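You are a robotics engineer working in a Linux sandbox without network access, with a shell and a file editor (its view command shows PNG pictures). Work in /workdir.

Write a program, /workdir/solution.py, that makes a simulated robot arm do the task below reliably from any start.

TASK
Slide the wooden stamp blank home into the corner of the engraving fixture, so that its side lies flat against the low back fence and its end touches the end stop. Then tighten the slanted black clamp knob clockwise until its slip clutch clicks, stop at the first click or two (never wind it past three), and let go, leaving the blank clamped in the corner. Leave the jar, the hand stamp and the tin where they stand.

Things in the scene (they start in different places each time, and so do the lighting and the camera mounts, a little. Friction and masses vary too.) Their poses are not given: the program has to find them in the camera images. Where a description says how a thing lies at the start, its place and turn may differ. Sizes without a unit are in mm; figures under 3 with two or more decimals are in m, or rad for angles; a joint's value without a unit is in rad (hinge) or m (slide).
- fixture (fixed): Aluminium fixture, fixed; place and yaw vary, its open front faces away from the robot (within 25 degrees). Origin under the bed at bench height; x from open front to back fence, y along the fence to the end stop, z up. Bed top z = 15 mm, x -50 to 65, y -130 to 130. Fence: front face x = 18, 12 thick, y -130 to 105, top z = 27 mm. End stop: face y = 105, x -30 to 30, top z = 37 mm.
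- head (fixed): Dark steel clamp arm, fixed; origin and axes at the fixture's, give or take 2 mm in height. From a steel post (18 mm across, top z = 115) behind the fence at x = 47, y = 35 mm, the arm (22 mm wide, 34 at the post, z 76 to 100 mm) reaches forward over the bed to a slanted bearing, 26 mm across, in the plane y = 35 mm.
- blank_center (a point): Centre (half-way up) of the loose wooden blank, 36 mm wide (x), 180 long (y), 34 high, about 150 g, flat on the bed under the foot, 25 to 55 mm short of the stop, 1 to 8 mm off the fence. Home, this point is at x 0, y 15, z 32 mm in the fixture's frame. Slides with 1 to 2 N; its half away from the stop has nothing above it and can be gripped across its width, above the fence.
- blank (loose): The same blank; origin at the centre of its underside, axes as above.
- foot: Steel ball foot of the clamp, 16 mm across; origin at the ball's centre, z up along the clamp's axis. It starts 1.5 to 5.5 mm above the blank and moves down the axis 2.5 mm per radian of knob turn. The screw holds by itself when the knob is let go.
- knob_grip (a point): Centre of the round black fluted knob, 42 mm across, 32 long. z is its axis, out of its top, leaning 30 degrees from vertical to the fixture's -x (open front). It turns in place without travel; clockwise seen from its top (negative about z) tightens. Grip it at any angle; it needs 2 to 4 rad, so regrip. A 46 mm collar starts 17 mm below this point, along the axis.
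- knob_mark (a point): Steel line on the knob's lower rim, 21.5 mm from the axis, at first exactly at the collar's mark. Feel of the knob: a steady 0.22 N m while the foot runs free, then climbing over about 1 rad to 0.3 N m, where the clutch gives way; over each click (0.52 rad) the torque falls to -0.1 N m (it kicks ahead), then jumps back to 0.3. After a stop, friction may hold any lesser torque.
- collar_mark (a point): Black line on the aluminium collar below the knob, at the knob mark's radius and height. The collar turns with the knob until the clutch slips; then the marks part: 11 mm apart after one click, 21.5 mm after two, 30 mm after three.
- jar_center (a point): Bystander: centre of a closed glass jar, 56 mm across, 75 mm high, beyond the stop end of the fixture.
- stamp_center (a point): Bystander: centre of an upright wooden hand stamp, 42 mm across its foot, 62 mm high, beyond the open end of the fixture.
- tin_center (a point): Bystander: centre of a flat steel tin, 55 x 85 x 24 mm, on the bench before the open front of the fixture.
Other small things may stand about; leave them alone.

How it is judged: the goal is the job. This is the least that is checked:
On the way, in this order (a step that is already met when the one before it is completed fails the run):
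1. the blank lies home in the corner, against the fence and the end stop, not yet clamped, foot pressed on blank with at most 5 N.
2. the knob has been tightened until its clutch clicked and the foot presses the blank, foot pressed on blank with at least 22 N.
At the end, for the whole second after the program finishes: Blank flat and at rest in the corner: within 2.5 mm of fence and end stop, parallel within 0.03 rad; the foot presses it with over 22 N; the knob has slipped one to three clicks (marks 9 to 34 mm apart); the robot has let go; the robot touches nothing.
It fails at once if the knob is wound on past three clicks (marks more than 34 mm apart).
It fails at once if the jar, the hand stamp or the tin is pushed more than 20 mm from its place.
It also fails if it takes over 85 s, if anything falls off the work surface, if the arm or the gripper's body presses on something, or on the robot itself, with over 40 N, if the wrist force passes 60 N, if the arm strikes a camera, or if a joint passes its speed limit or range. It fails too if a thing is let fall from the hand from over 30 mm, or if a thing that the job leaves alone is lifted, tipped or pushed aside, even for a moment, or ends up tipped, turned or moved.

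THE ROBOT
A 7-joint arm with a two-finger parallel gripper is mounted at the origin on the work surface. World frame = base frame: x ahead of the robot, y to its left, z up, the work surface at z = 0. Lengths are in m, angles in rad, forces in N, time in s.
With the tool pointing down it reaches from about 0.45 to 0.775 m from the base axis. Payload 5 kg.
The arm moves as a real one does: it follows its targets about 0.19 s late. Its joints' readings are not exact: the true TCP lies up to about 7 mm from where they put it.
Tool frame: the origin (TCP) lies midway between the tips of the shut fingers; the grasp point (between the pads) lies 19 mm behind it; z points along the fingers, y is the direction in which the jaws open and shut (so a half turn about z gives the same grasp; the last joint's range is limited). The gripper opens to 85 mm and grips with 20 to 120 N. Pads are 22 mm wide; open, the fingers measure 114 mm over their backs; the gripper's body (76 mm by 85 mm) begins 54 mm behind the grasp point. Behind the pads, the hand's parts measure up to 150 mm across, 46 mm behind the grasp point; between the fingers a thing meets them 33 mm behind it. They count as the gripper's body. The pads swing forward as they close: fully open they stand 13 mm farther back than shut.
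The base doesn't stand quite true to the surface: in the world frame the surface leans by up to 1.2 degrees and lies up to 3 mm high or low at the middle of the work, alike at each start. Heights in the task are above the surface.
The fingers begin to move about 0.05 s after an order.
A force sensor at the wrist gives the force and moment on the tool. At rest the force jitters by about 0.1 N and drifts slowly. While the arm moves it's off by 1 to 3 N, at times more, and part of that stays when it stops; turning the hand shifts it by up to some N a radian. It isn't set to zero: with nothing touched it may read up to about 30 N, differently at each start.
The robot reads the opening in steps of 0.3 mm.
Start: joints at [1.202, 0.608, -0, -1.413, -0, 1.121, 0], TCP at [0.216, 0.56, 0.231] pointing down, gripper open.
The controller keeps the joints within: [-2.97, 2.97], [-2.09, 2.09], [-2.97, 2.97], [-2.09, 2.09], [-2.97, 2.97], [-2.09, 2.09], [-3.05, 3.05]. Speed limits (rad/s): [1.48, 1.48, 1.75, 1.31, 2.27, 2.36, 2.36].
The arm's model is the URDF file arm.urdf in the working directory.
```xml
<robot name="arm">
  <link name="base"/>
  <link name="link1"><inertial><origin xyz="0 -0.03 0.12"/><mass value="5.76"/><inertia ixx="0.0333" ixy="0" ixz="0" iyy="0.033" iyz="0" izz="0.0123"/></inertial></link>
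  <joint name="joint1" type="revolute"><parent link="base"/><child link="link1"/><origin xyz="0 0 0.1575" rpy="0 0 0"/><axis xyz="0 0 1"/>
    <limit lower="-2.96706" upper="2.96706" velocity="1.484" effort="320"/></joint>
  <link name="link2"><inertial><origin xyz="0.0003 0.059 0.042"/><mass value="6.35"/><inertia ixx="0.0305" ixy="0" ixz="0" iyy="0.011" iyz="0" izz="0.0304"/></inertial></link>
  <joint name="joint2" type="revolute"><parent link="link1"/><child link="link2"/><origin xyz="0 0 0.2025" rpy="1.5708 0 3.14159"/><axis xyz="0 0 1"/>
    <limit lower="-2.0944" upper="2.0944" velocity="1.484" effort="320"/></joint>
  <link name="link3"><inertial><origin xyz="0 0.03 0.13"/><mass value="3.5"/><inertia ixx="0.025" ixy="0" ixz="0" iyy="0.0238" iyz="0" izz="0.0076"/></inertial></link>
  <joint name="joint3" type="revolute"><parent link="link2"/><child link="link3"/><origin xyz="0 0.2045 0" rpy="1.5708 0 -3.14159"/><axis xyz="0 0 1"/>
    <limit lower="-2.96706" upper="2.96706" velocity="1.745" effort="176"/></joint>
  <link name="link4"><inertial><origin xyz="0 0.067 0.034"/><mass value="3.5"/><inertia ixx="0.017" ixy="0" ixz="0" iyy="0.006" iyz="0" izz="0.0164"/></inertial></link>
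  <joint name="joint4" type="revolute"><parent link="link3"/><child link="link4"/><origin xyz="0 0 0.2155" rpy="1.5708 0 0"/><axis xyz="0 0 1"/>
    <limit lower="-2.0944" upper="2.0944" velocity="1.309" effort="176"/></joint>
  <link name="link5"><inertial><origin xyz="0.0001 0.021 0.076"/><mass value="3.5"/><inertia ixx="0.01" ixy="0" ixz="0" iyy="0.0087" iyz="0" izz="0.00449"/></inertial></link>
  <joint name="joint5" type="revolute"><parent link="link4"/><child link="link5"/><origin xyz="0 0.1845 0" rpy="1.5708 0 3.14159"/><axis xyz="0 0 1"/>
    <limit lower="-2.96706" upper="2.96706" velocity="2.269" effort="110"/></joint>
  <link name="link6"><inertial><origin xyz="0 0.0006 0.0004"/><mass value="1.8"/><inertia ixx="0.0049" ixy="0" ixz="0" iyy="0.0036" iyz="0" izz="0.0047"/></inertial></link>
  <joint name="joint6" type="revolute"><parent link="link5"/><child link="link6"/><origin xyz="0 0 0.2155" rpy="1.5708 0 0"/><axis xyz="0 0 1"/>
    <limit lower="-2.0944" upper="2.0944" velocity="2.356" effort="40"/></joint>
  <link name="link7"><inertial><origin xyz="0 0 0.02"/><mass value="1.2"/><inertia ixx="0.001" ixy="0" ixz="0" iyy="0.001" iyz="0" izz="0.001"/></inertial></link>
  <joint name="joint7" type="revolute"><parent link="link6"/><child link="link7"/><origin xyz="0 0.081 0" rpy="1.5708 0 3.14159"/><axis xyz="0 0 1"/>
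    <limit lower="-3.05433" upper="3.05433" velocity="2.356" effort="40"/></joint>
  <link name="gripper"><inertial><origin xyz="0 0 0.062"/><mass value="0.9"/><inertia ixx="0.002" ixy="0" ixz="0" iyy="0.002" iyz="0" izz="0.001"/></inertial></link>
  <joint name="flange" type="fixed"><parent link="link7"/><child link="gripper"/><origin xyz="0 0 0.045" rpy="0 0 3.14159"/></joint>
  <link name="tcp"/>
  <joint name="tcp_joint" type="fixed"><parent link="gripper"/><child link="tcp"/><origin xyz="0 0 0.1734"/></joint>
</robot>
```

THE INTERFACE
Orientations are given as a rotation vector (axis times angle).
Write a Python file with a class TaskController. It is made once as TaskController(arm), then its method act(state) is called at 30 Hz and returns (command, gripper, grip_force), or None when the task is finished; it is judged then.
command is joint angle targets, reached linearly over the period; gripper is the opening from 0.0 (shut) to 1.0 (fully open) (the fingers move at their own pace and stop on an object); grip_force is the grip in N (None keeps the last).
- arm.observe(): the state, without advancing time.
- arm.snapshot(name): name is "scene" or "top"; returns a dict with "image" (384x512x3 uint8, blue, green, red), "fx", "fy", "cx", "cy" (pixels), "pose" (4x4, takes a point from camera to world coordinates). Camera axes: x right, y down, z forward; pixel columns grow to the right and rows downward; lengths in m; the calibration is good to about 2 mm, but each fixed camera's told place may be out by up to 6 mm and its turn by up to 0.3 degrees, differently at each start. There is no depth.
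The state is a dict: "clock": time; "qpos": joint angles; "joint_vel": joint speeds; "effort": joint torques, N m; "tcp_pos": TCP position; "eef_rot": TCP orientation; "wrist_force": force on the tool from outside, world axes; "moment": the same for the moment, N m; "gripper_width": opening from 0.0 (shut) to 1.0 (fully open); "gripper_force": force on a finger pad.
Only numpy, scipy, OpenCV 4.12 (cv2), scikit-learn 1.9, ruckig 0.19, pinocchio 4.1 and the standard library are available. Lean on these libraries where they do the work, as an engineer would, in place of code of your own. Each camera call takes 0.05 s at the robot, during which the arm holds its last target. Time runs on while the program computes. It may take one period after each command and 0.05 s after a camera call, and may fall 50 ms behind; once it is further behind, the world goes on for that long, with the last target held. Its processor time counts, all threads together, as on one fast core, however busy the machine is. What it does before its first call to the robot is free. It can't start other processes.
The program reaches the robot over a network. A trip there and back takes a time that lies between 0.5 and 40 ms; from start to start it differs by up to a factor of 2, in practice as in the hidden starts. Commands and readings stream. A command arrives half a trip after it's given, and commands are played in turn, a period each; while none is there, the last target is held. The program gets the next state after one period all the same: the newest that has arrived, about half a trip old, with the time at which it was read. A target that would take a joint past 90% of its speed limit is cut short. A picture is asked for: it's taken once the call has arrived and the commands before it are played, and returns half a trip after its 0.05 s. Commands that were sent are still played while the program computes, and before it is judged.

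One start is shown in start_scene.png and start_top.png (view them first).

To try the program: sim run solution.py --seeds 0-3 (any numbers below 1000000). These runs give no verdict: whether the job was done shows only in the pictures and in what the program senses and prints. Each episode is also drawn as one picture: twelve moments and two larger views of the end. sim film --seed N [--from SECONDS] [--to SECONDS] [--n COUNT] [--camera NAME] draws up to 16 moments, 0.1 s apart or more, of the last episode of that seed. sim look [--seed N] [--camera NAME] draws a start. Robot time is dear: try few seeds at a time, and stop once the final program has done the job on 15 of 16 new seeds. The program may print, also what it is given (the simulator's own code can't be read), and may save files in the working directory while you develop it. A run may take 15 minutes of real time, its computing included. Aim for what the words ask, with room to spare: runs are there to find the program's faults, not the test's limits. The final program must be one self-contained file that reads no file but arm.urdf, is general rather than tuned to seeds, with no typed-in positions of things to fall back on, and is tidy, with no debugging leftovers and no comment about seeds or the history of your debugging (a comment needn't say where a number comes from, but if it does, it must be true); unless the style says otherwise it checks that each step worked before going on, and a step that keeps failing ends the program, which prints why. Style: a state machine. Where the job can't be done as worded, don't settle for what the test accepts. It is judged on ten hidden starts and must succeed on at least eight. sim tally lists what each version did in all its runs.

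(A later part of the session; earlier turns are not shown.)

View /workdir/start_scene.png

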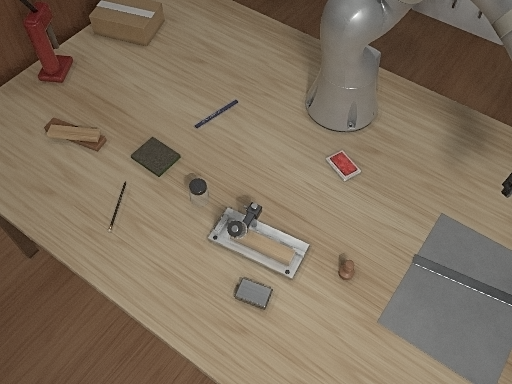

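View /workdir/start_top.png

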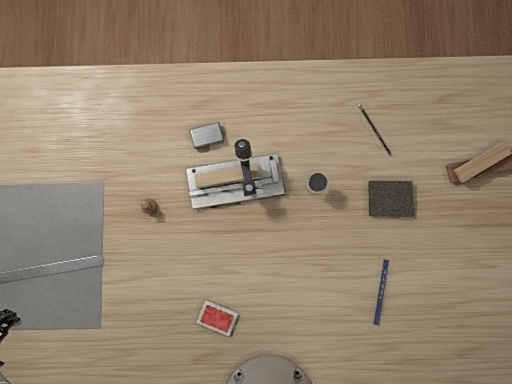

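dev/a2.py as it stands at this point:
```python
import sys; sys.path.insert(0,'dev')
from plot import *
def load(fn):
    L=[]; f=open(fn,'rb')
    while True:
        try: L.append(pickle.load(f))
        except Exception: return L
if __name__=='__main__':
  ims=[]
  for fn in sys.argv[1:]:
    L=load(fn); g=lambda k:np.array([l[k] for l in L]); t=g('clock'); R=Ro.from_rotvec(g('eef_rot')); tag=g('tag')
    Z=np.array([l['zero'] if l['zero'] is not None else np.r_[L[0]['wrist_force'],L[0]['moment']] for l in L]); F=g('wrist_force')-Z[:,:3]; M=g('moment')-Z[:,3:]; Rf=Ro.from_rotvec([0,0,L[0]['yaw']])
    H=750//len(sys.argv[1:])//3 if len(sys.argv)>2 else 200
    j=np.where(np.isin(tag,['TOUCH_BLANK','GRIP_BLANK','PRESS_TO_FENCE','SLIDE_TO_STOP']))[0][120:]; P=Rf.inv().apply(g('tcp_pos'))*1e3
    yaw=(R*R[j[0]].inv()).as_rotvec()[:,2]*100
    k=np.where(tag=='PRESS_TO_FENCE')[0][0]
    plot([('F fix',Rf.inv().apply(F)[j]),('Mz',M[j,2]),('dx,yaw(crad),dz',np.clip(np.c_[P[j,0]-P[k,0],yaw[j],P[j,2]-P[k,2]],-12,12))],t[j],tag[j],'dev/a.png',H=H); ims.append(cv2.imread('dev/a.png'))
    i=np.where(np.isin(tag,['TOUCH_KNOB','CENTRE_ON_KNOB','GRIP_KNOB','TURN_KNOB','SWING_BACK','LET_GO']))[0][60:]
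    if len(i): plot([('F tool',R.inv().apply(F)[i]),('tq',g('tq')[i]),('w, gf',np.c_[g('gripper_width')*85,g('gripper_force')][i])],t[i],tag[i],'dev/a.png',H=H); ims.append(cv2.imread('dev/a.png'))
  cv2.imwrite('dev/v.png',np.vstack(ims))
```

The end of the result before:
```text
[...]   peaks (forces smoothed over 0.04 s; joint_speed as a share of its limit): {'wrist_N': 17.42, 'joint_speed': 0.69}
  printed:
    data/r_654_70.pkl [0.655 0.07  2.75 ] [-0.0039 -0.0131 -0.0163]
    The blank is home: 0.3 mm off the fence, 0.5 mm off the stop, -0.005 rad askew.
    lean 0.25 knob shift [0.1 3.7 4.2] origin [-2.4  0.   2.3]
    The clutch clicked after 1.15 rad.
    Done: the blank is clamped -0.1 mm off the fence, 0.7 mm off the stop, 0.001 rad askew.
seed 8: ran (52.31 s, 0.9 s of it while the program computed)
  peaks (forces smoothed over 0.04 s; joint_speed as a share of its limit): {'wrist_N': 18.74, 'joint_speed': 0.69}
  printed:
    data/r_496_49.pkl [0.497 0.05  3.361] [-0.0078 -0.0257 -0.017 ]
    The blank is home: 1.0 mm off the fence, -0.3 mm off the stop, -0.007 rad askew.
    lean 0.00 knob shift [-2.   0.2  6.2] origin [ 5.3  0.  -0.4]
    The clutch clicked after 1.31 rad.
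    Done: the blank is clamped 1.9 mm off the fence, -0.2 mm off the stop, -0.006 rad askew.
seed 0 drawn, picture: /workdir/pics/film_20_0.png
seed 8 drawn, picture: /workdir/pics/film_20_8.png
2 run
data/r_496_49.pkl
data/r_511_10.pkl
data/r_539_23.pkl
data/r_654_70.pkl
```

```bash
cd /workdir; sed -i 's|H=750//|H=840//|' dev/a2.py; python3 dev/a2.py data/r_654_70.pkl data/r_496_49.pkl
```

View /workdir/dev/v.png

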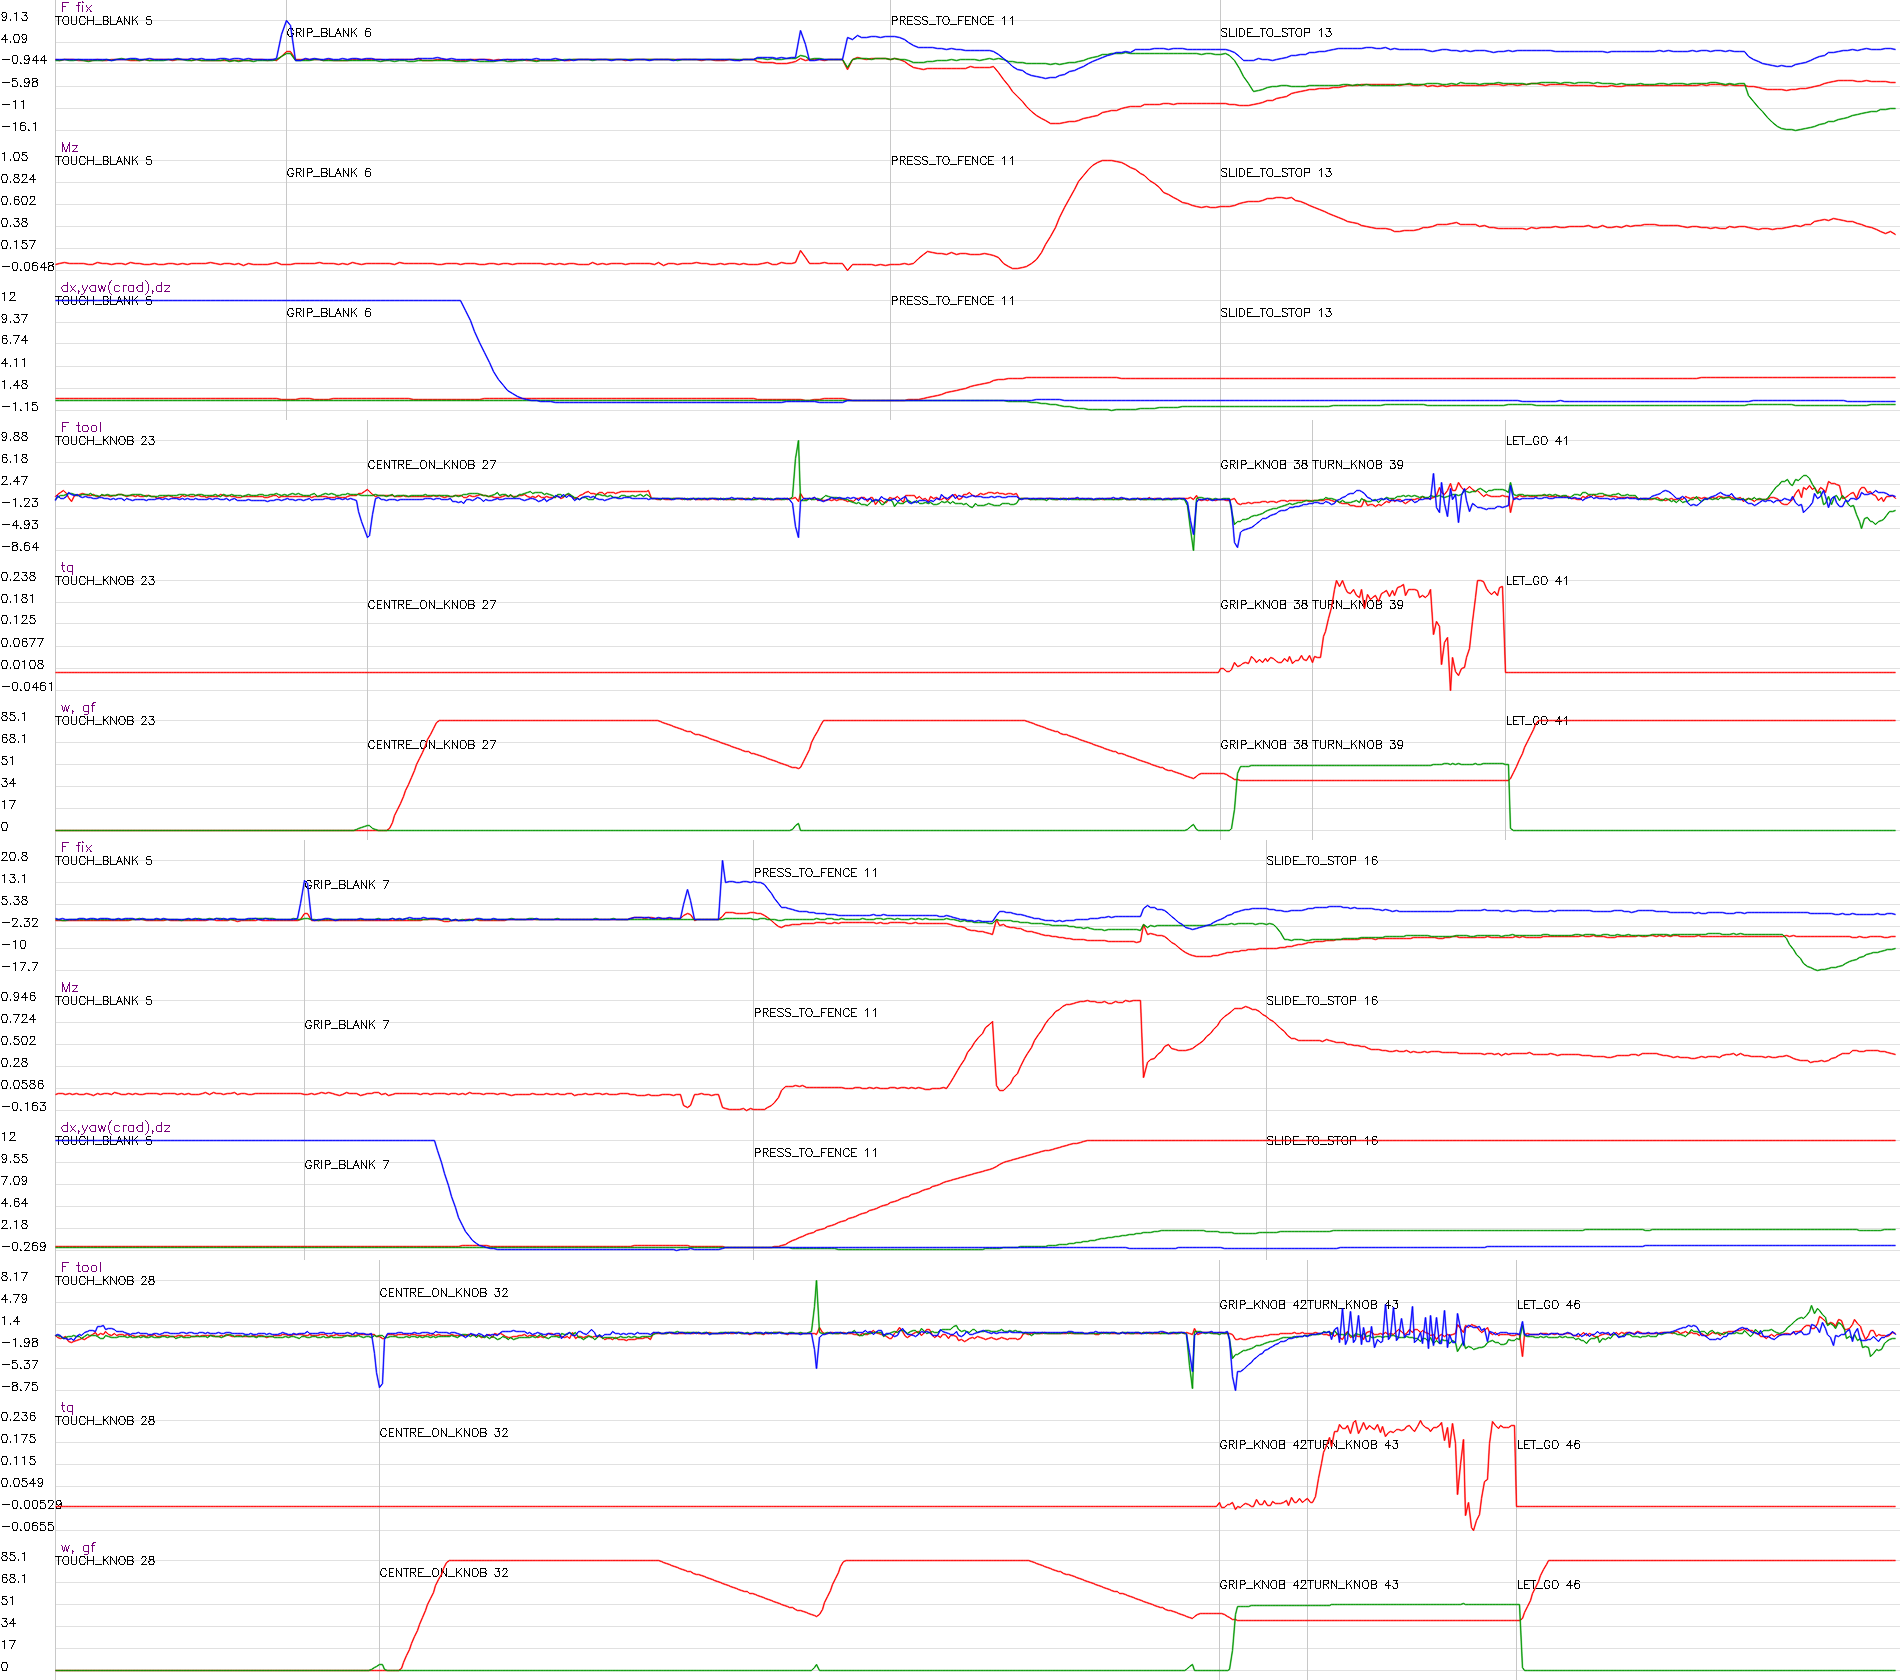

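```bash
cd /workdir; cat > dev/a3.py <<'E'
import sys; sys.path.insert(0,'dev')
from a2 import *
ims=[]
for fn in sys.argv[1:]:
    L=load(fn); g=lambda k:np.array([l[k] for l in L]); t=g('clock'); R=Ro.from_rotvec(g('eef_rot')); tag=g('tag')
    Z=np.array([l['zero'] if l['zero'] is not None else np.zeros(6) for l in L]); F=R.inv().apply(g('wrist_force')-Z[:,:3]); M=R.inv().apply(g('moment')-Z[:,3:])
    M=M+np.cross([0,0,-.205],F)
    i=np.where(tag=='TURN_KNOB')[0][:-1]; tt=np.arange(len(i))/30
    plot([('tq',g('tq')[i]),('F',F[i]),('M at knob',M[i]),('w',g('gripper_width')[i]*85),('gf',g('gripper_force')[i])],tt,tag[i],'dev/a.png',W=950,H=150); ims.append(cv2.imread('dev/a.png'))
if len(ims)%2: ims.append(ims[0]*0)
cv2.imwrite('dev/v.png',np.vstack([np.hstack(ims[i:i+2]) for i in range(0,len(ims),2)]))
E
python3 dev/a3.py data/r_654_70.pkl data/r_496_49.pkl data/r_511_10.pkl data/r_539_23.pkl
```

View /workdir/dev/v.png

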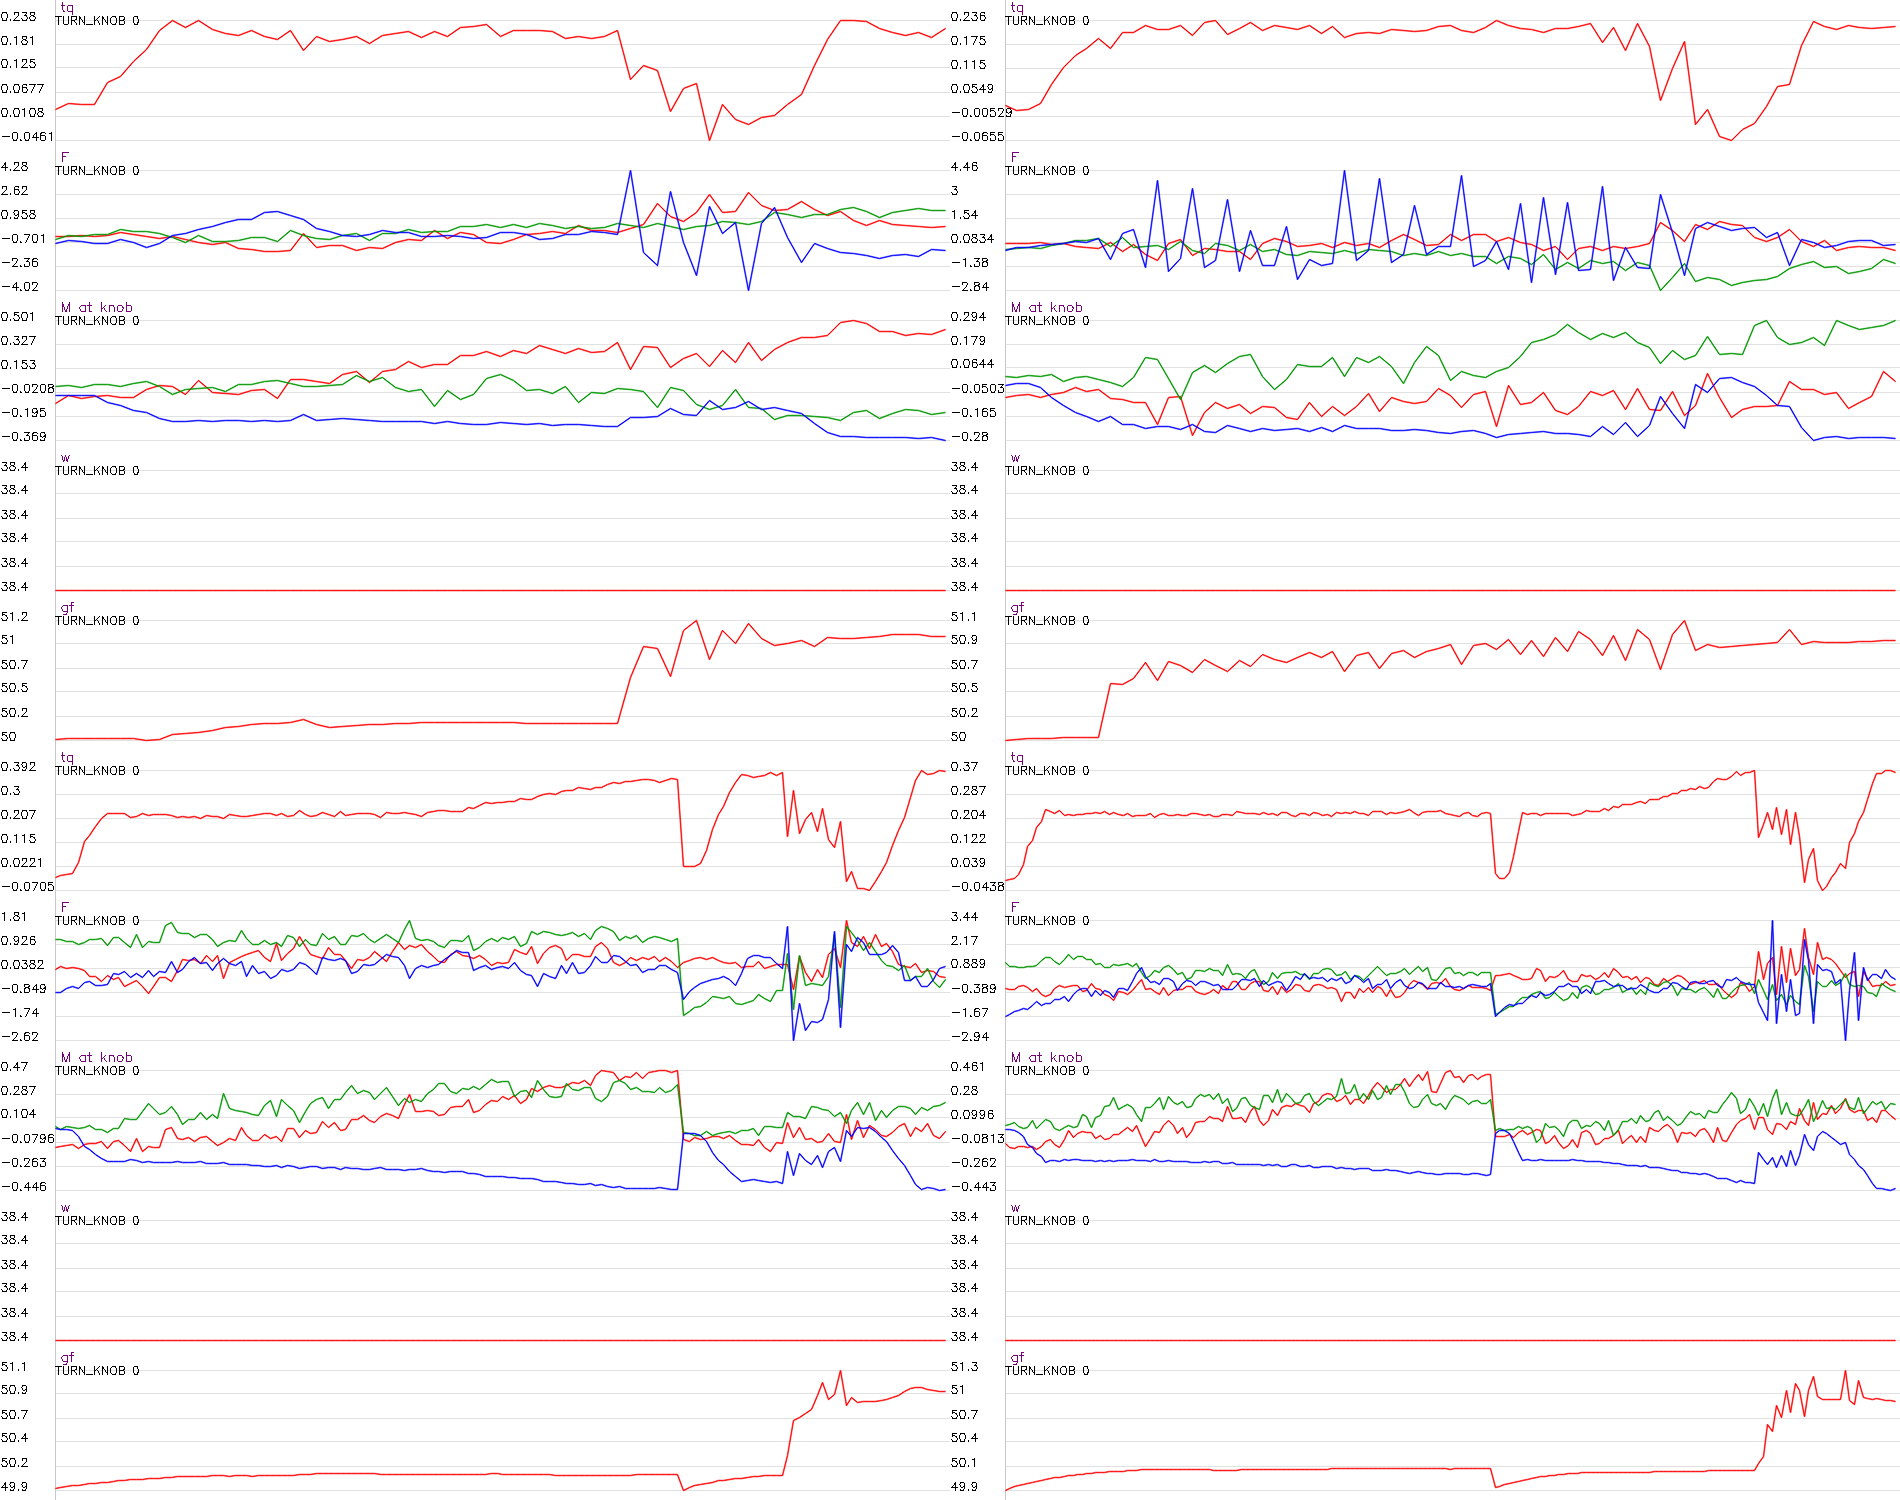

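```bash
cd /workdir; cat > dev/buzz.py <<'E'

_B2=TaskController
class TaskController(_B2):
    def look(s):
        yield from super().look(); return State.TOUCH_KNOB
    def grip_knob(s):
        r=s.robot
        for gf,dz,sp in CONDS:
            yield from r.set_opening(.046)
            s.grip.centre+=s.grip.axis*dz*MM; yield from r.move_line(s.grip.pose(s.angle)[0])
            r.grip_force=gf
            for _ in range(24):
                r.opening=max(r.opening-35*MM*DT,.027); s.follow_knob(); yield
            out=[]
            for goal in(-.4,.9):
                T=[];Fz=[];G=[]
                for (s.angle,) in profile(s.angle,goal,sp,4.):
                    T.append(s.follow_knob()); Fz.append(r.wrench[:3]@s.grip.axis); G.append(r.state['gripper_force']); yield
                for _ in range(4): s.follow_knob(); yield
                T=np.abs(T[round(.45/sp*30):]); j=np.abs(np.diff(Fz,2))
                out.append('tq %.2f..%.2f buzz %2d gfj %.2f'%(T.min(),T.max(),(j>3).sum(),np.abs(np.diff(G)).max()))
            print(gf,dz,sp,'w %.1f'%(r.width*1e3),' | '.join(out))
            yield from r.set_opening(.046)
            s.grip.centre-=s.grip.axis*dz*MM
        return State.DONE
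E
(cat solution.py dev/buzz.py; echo "CONDS=[(50,0,.8),(25,0,.8),(80,0,.8),(35,0,.8),(50,8,.8),(25,8,.8),(50,-3,.8),(80,8,.8),(120,0,.8),(50,0,.8)]") > dev/b.py; sim run dev/b.py --seeds 0,8
```

```text
seed 0: ran (70.78 s, 0.41 s of it while the program computed)
  peaks (forces smoothed over 0.04 s; joint_speed as a share of its limit): {'wrist_N': 13.39, 'joint_speed': 0.7}
  printed:
    50 0 0.8 w 38.4 tq 0.00..0.24 buzz  8 gfj 0.38 | tq 0.18..0.24 buzz  0 gfj 0.05
    25 0 0.8 w 39.1 tq 0.19..0.24 buzz  0 gfj 0.04 | tq 0.19..0.25 buzz  0 gfj 0.02
    80 0 0.8 w 37.8 tq 0.20..0.26 buzz  0 gfj 0.08 | tq 0.20..0.25 buzz  0 gfj 0.03
    35 0 0.8 w 38.8 tq 0.20..0.25 buzz  0 gfj 0.07 | tq 0.20..0.25 buzz  0 gfj 0.02
    50 8 0.8 w 38.1 tq 0.19..0.25 buzz  0 gfj 0.07 | tq 0.20..0.24 buzz  0 gfj 0.03
    25 8 0.8 w 38.8 tq 0.18..0.25 buzz  0 gfj 0.06 | tq 0.20..0.26 buzz  0 gfj 0.02
    50 -3 0.8 w 38.4 tq 0.19..0.24 buzz  0 gfj 0.10 | tq 0.21..0.25 buzz  0 gfj 0.03
    80 8 0.8 w 37.1 tq 0.20..0.26 buzz  0 gfj 0.08 | tq 0.18..0.26 buzz  0 gfj 0.03
    120 0 0.8 w 36.8 tq 0.21..0.25 buzz  0 gfj 0.10 | tq 0.20..0.26 buzz  0 gfj 0.03
    50 0 0.8 w 38.4 tq 0.20..0.25 buzz  0 gfj 0.08 | tq 0.20..0.25 buzz  0 gfj 0.02
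seed 8: ran (71.44 s, 0.31 s of it while the program computed)
  peaks (forces smoothed over 0.04 s; joint_speed as a share of its limit): {'wrist_N': 16.15, 'joint_speed': 0.69}
  printed:
    50 0 0.8 w 38.4 tq 0.00..0.24 buzz 27 gfj 0.35 | tq 0.01..0.23 buzz 31 gfj 0.30
    25 0 0.8 w 39.1 tq 0.20..0.23 buzz  0 gfj 0.30 | tq 0.21..0.23 buzz  0 gfj 0.04
    80 0 0.8 w 37.8 tq 0.21..0.23 buzz  3 gfj 0.04 | tq 0.21..0.23 buzz  0 gfj 0.04
    35 0 0.8 w 38.8 tq 0.01..0.24 buzz 32 gfj 0.46 | tq 0.01..0.24 buzz 30 gfj 0.38
    50 8 0.8 w 38.1 tq 0.02..0.23 buzz 24 gfj 0.47 | tq 0.21..0.24 buzz  1 gfj 0.11
    25 8 0.8 w 38.8 tq 0.01..0.24 buzz 25 gfj 0.43 | tq 0.01..0.23 buzz 27 gfj 0.40
    50 -3 0.8 w 38.4 tq 0.01..0.24 buzz 34 gfj 0.43 | tq 0.01..0.24 buzz 35 gfj 0.26
    80 8 0.8 w 37.1 tq 0.21..0.23 buzz  0 gfj 0.32 | tq 0.01..0.24 buzz 33 gfj 0.26
    120 0 0.8 w 36.5 tq 0.21..0.24 buzz  0 gfj 0.07 | tq 0.21..0.24 buzz  0 gfj 0.01
    50 0 0.8 w 38.1 tq 0.21..0.23 buzz  0 gfj 0.02 | tq 0.21..0.23 buzz  0 gfj 0.18
seed 0 drawn, picture: /workdir/pics/film_22_0.png
seed 8 drawn, picture: /workdir/pics/film_22_8.png
2 run
```

```bash
cd /workdir; python3 - <<'E'
s=open('dev/buzz.py').read()
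s=s.replace("for gf,dz,sp in CONDS:","for gf,dz,sp,cant in CONDS:")
s=s.replace("set_opening(.046)\n            s.grip.centre+=s.grip.axis*dz*MM; yield from r.move_line(s.grip.pose(s.angle)[0])",
"""set_opening(.052)
            s.grip.centre+=s.grip.axis*dz*MM; s.grip.midway=mid@pin.exp3(np.array([cant,0,0.])); yield from r.move_joints(r.solve(*s.grip.pose(s.angle)))""")
s=s.replace("r=s.robot\n","r=s.robot; mid=s.grip.midway\n").replace("print(gf,dz,sp,","print(gf,dz,sp,cant,").replace("            yield from r.set_opening(.046)\n","").replace("range(24)","range(30)")
open('dev/buzz.py','w').write(s)
E
(cat solution.py dev/buzz.py; echo "CONDS=[(50,0,.8,.1),(50,0,.8,0),(50,0,.8,-.1),(35,0,.8,.1),(35,0,.8,0),(35,0,.8,-.1),(120,0,.8,0),(50,0,.8,.05),(50,0,.8,-.05),(120,0,.8,0)]") > dev/b.py; sim run dev/b.py --seeds 8
```

```text
seed 8: ran (77.58 s, 0.31 s of it while the program computed)
  peaks (forces smoothed over 0.04 s; joint_speed as a share of its limit): {'wrist_N': 12.11, 'joint_speed': 0.69}
  printed:
    50 0 0.8 0.1 w 39.4 tq 0.15..0.18 buzz  2 gfj 0.43 | tq 0.26..0.30 buzz  0 gfj 0.10
    50 0 0.8 0 w 38.4 tq 0.21..0.24 buzz  0 gfj 0.02 | tq 0.21..0.23 buzz  0 gfj 0.01
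    50 0 0.8 -0.1 w 38.8 tq 0.26..0.29 buzz  0 gfj 0.06 | tq 0.15..0.18 buzz  0 gfj 0.11
    35 0 0.8 0.1 w 39.7 tq 0.14..0.19 buzz  0 gfj 0.06 | tq 0.25..0.30 buzz  0 gfj 0.11
    35 0 0.8 0 w 38.8 tq 0.21..0.23 buzz  0 gfj 0.02 | tq 0.21..0.23 buzz  0 gfj 0.01
    35 0 0.8 -0.1 w 39.1 tq 0.26..0.30 buzz  0 gfj 0.06 | tq 0.14..0.18 buzz  0 gfj 0.11
    120 0 0.8 0 w 36.8 tq 0.21..0.23 buzz  0 gfj 0.04 | tq 0.21..0.24 buzz  0 gfj 0.01
    50 0 0.8 0.05 w 38.4 tq 0.18..0.21 buzz  0 gfj 0.02 | tq 0.24..0.26 buzz  0 gfj 0.07
    50 0 0.8 -0.05 w 38.4 tq 0.24..0.26 buzz  0 gfj 0.03 | tq 0.17..0.21 buzz  0 gfj 0.06
    120 0 0.8 0 w 36.5 tq 0.21..0.23 buzz  0 gfj 0.04 | tq 0.20..0.23 buzz  0 gfj 0.01
seed 8 drawn, picture: /workdir/pics/film_23_8.png
1 run
```

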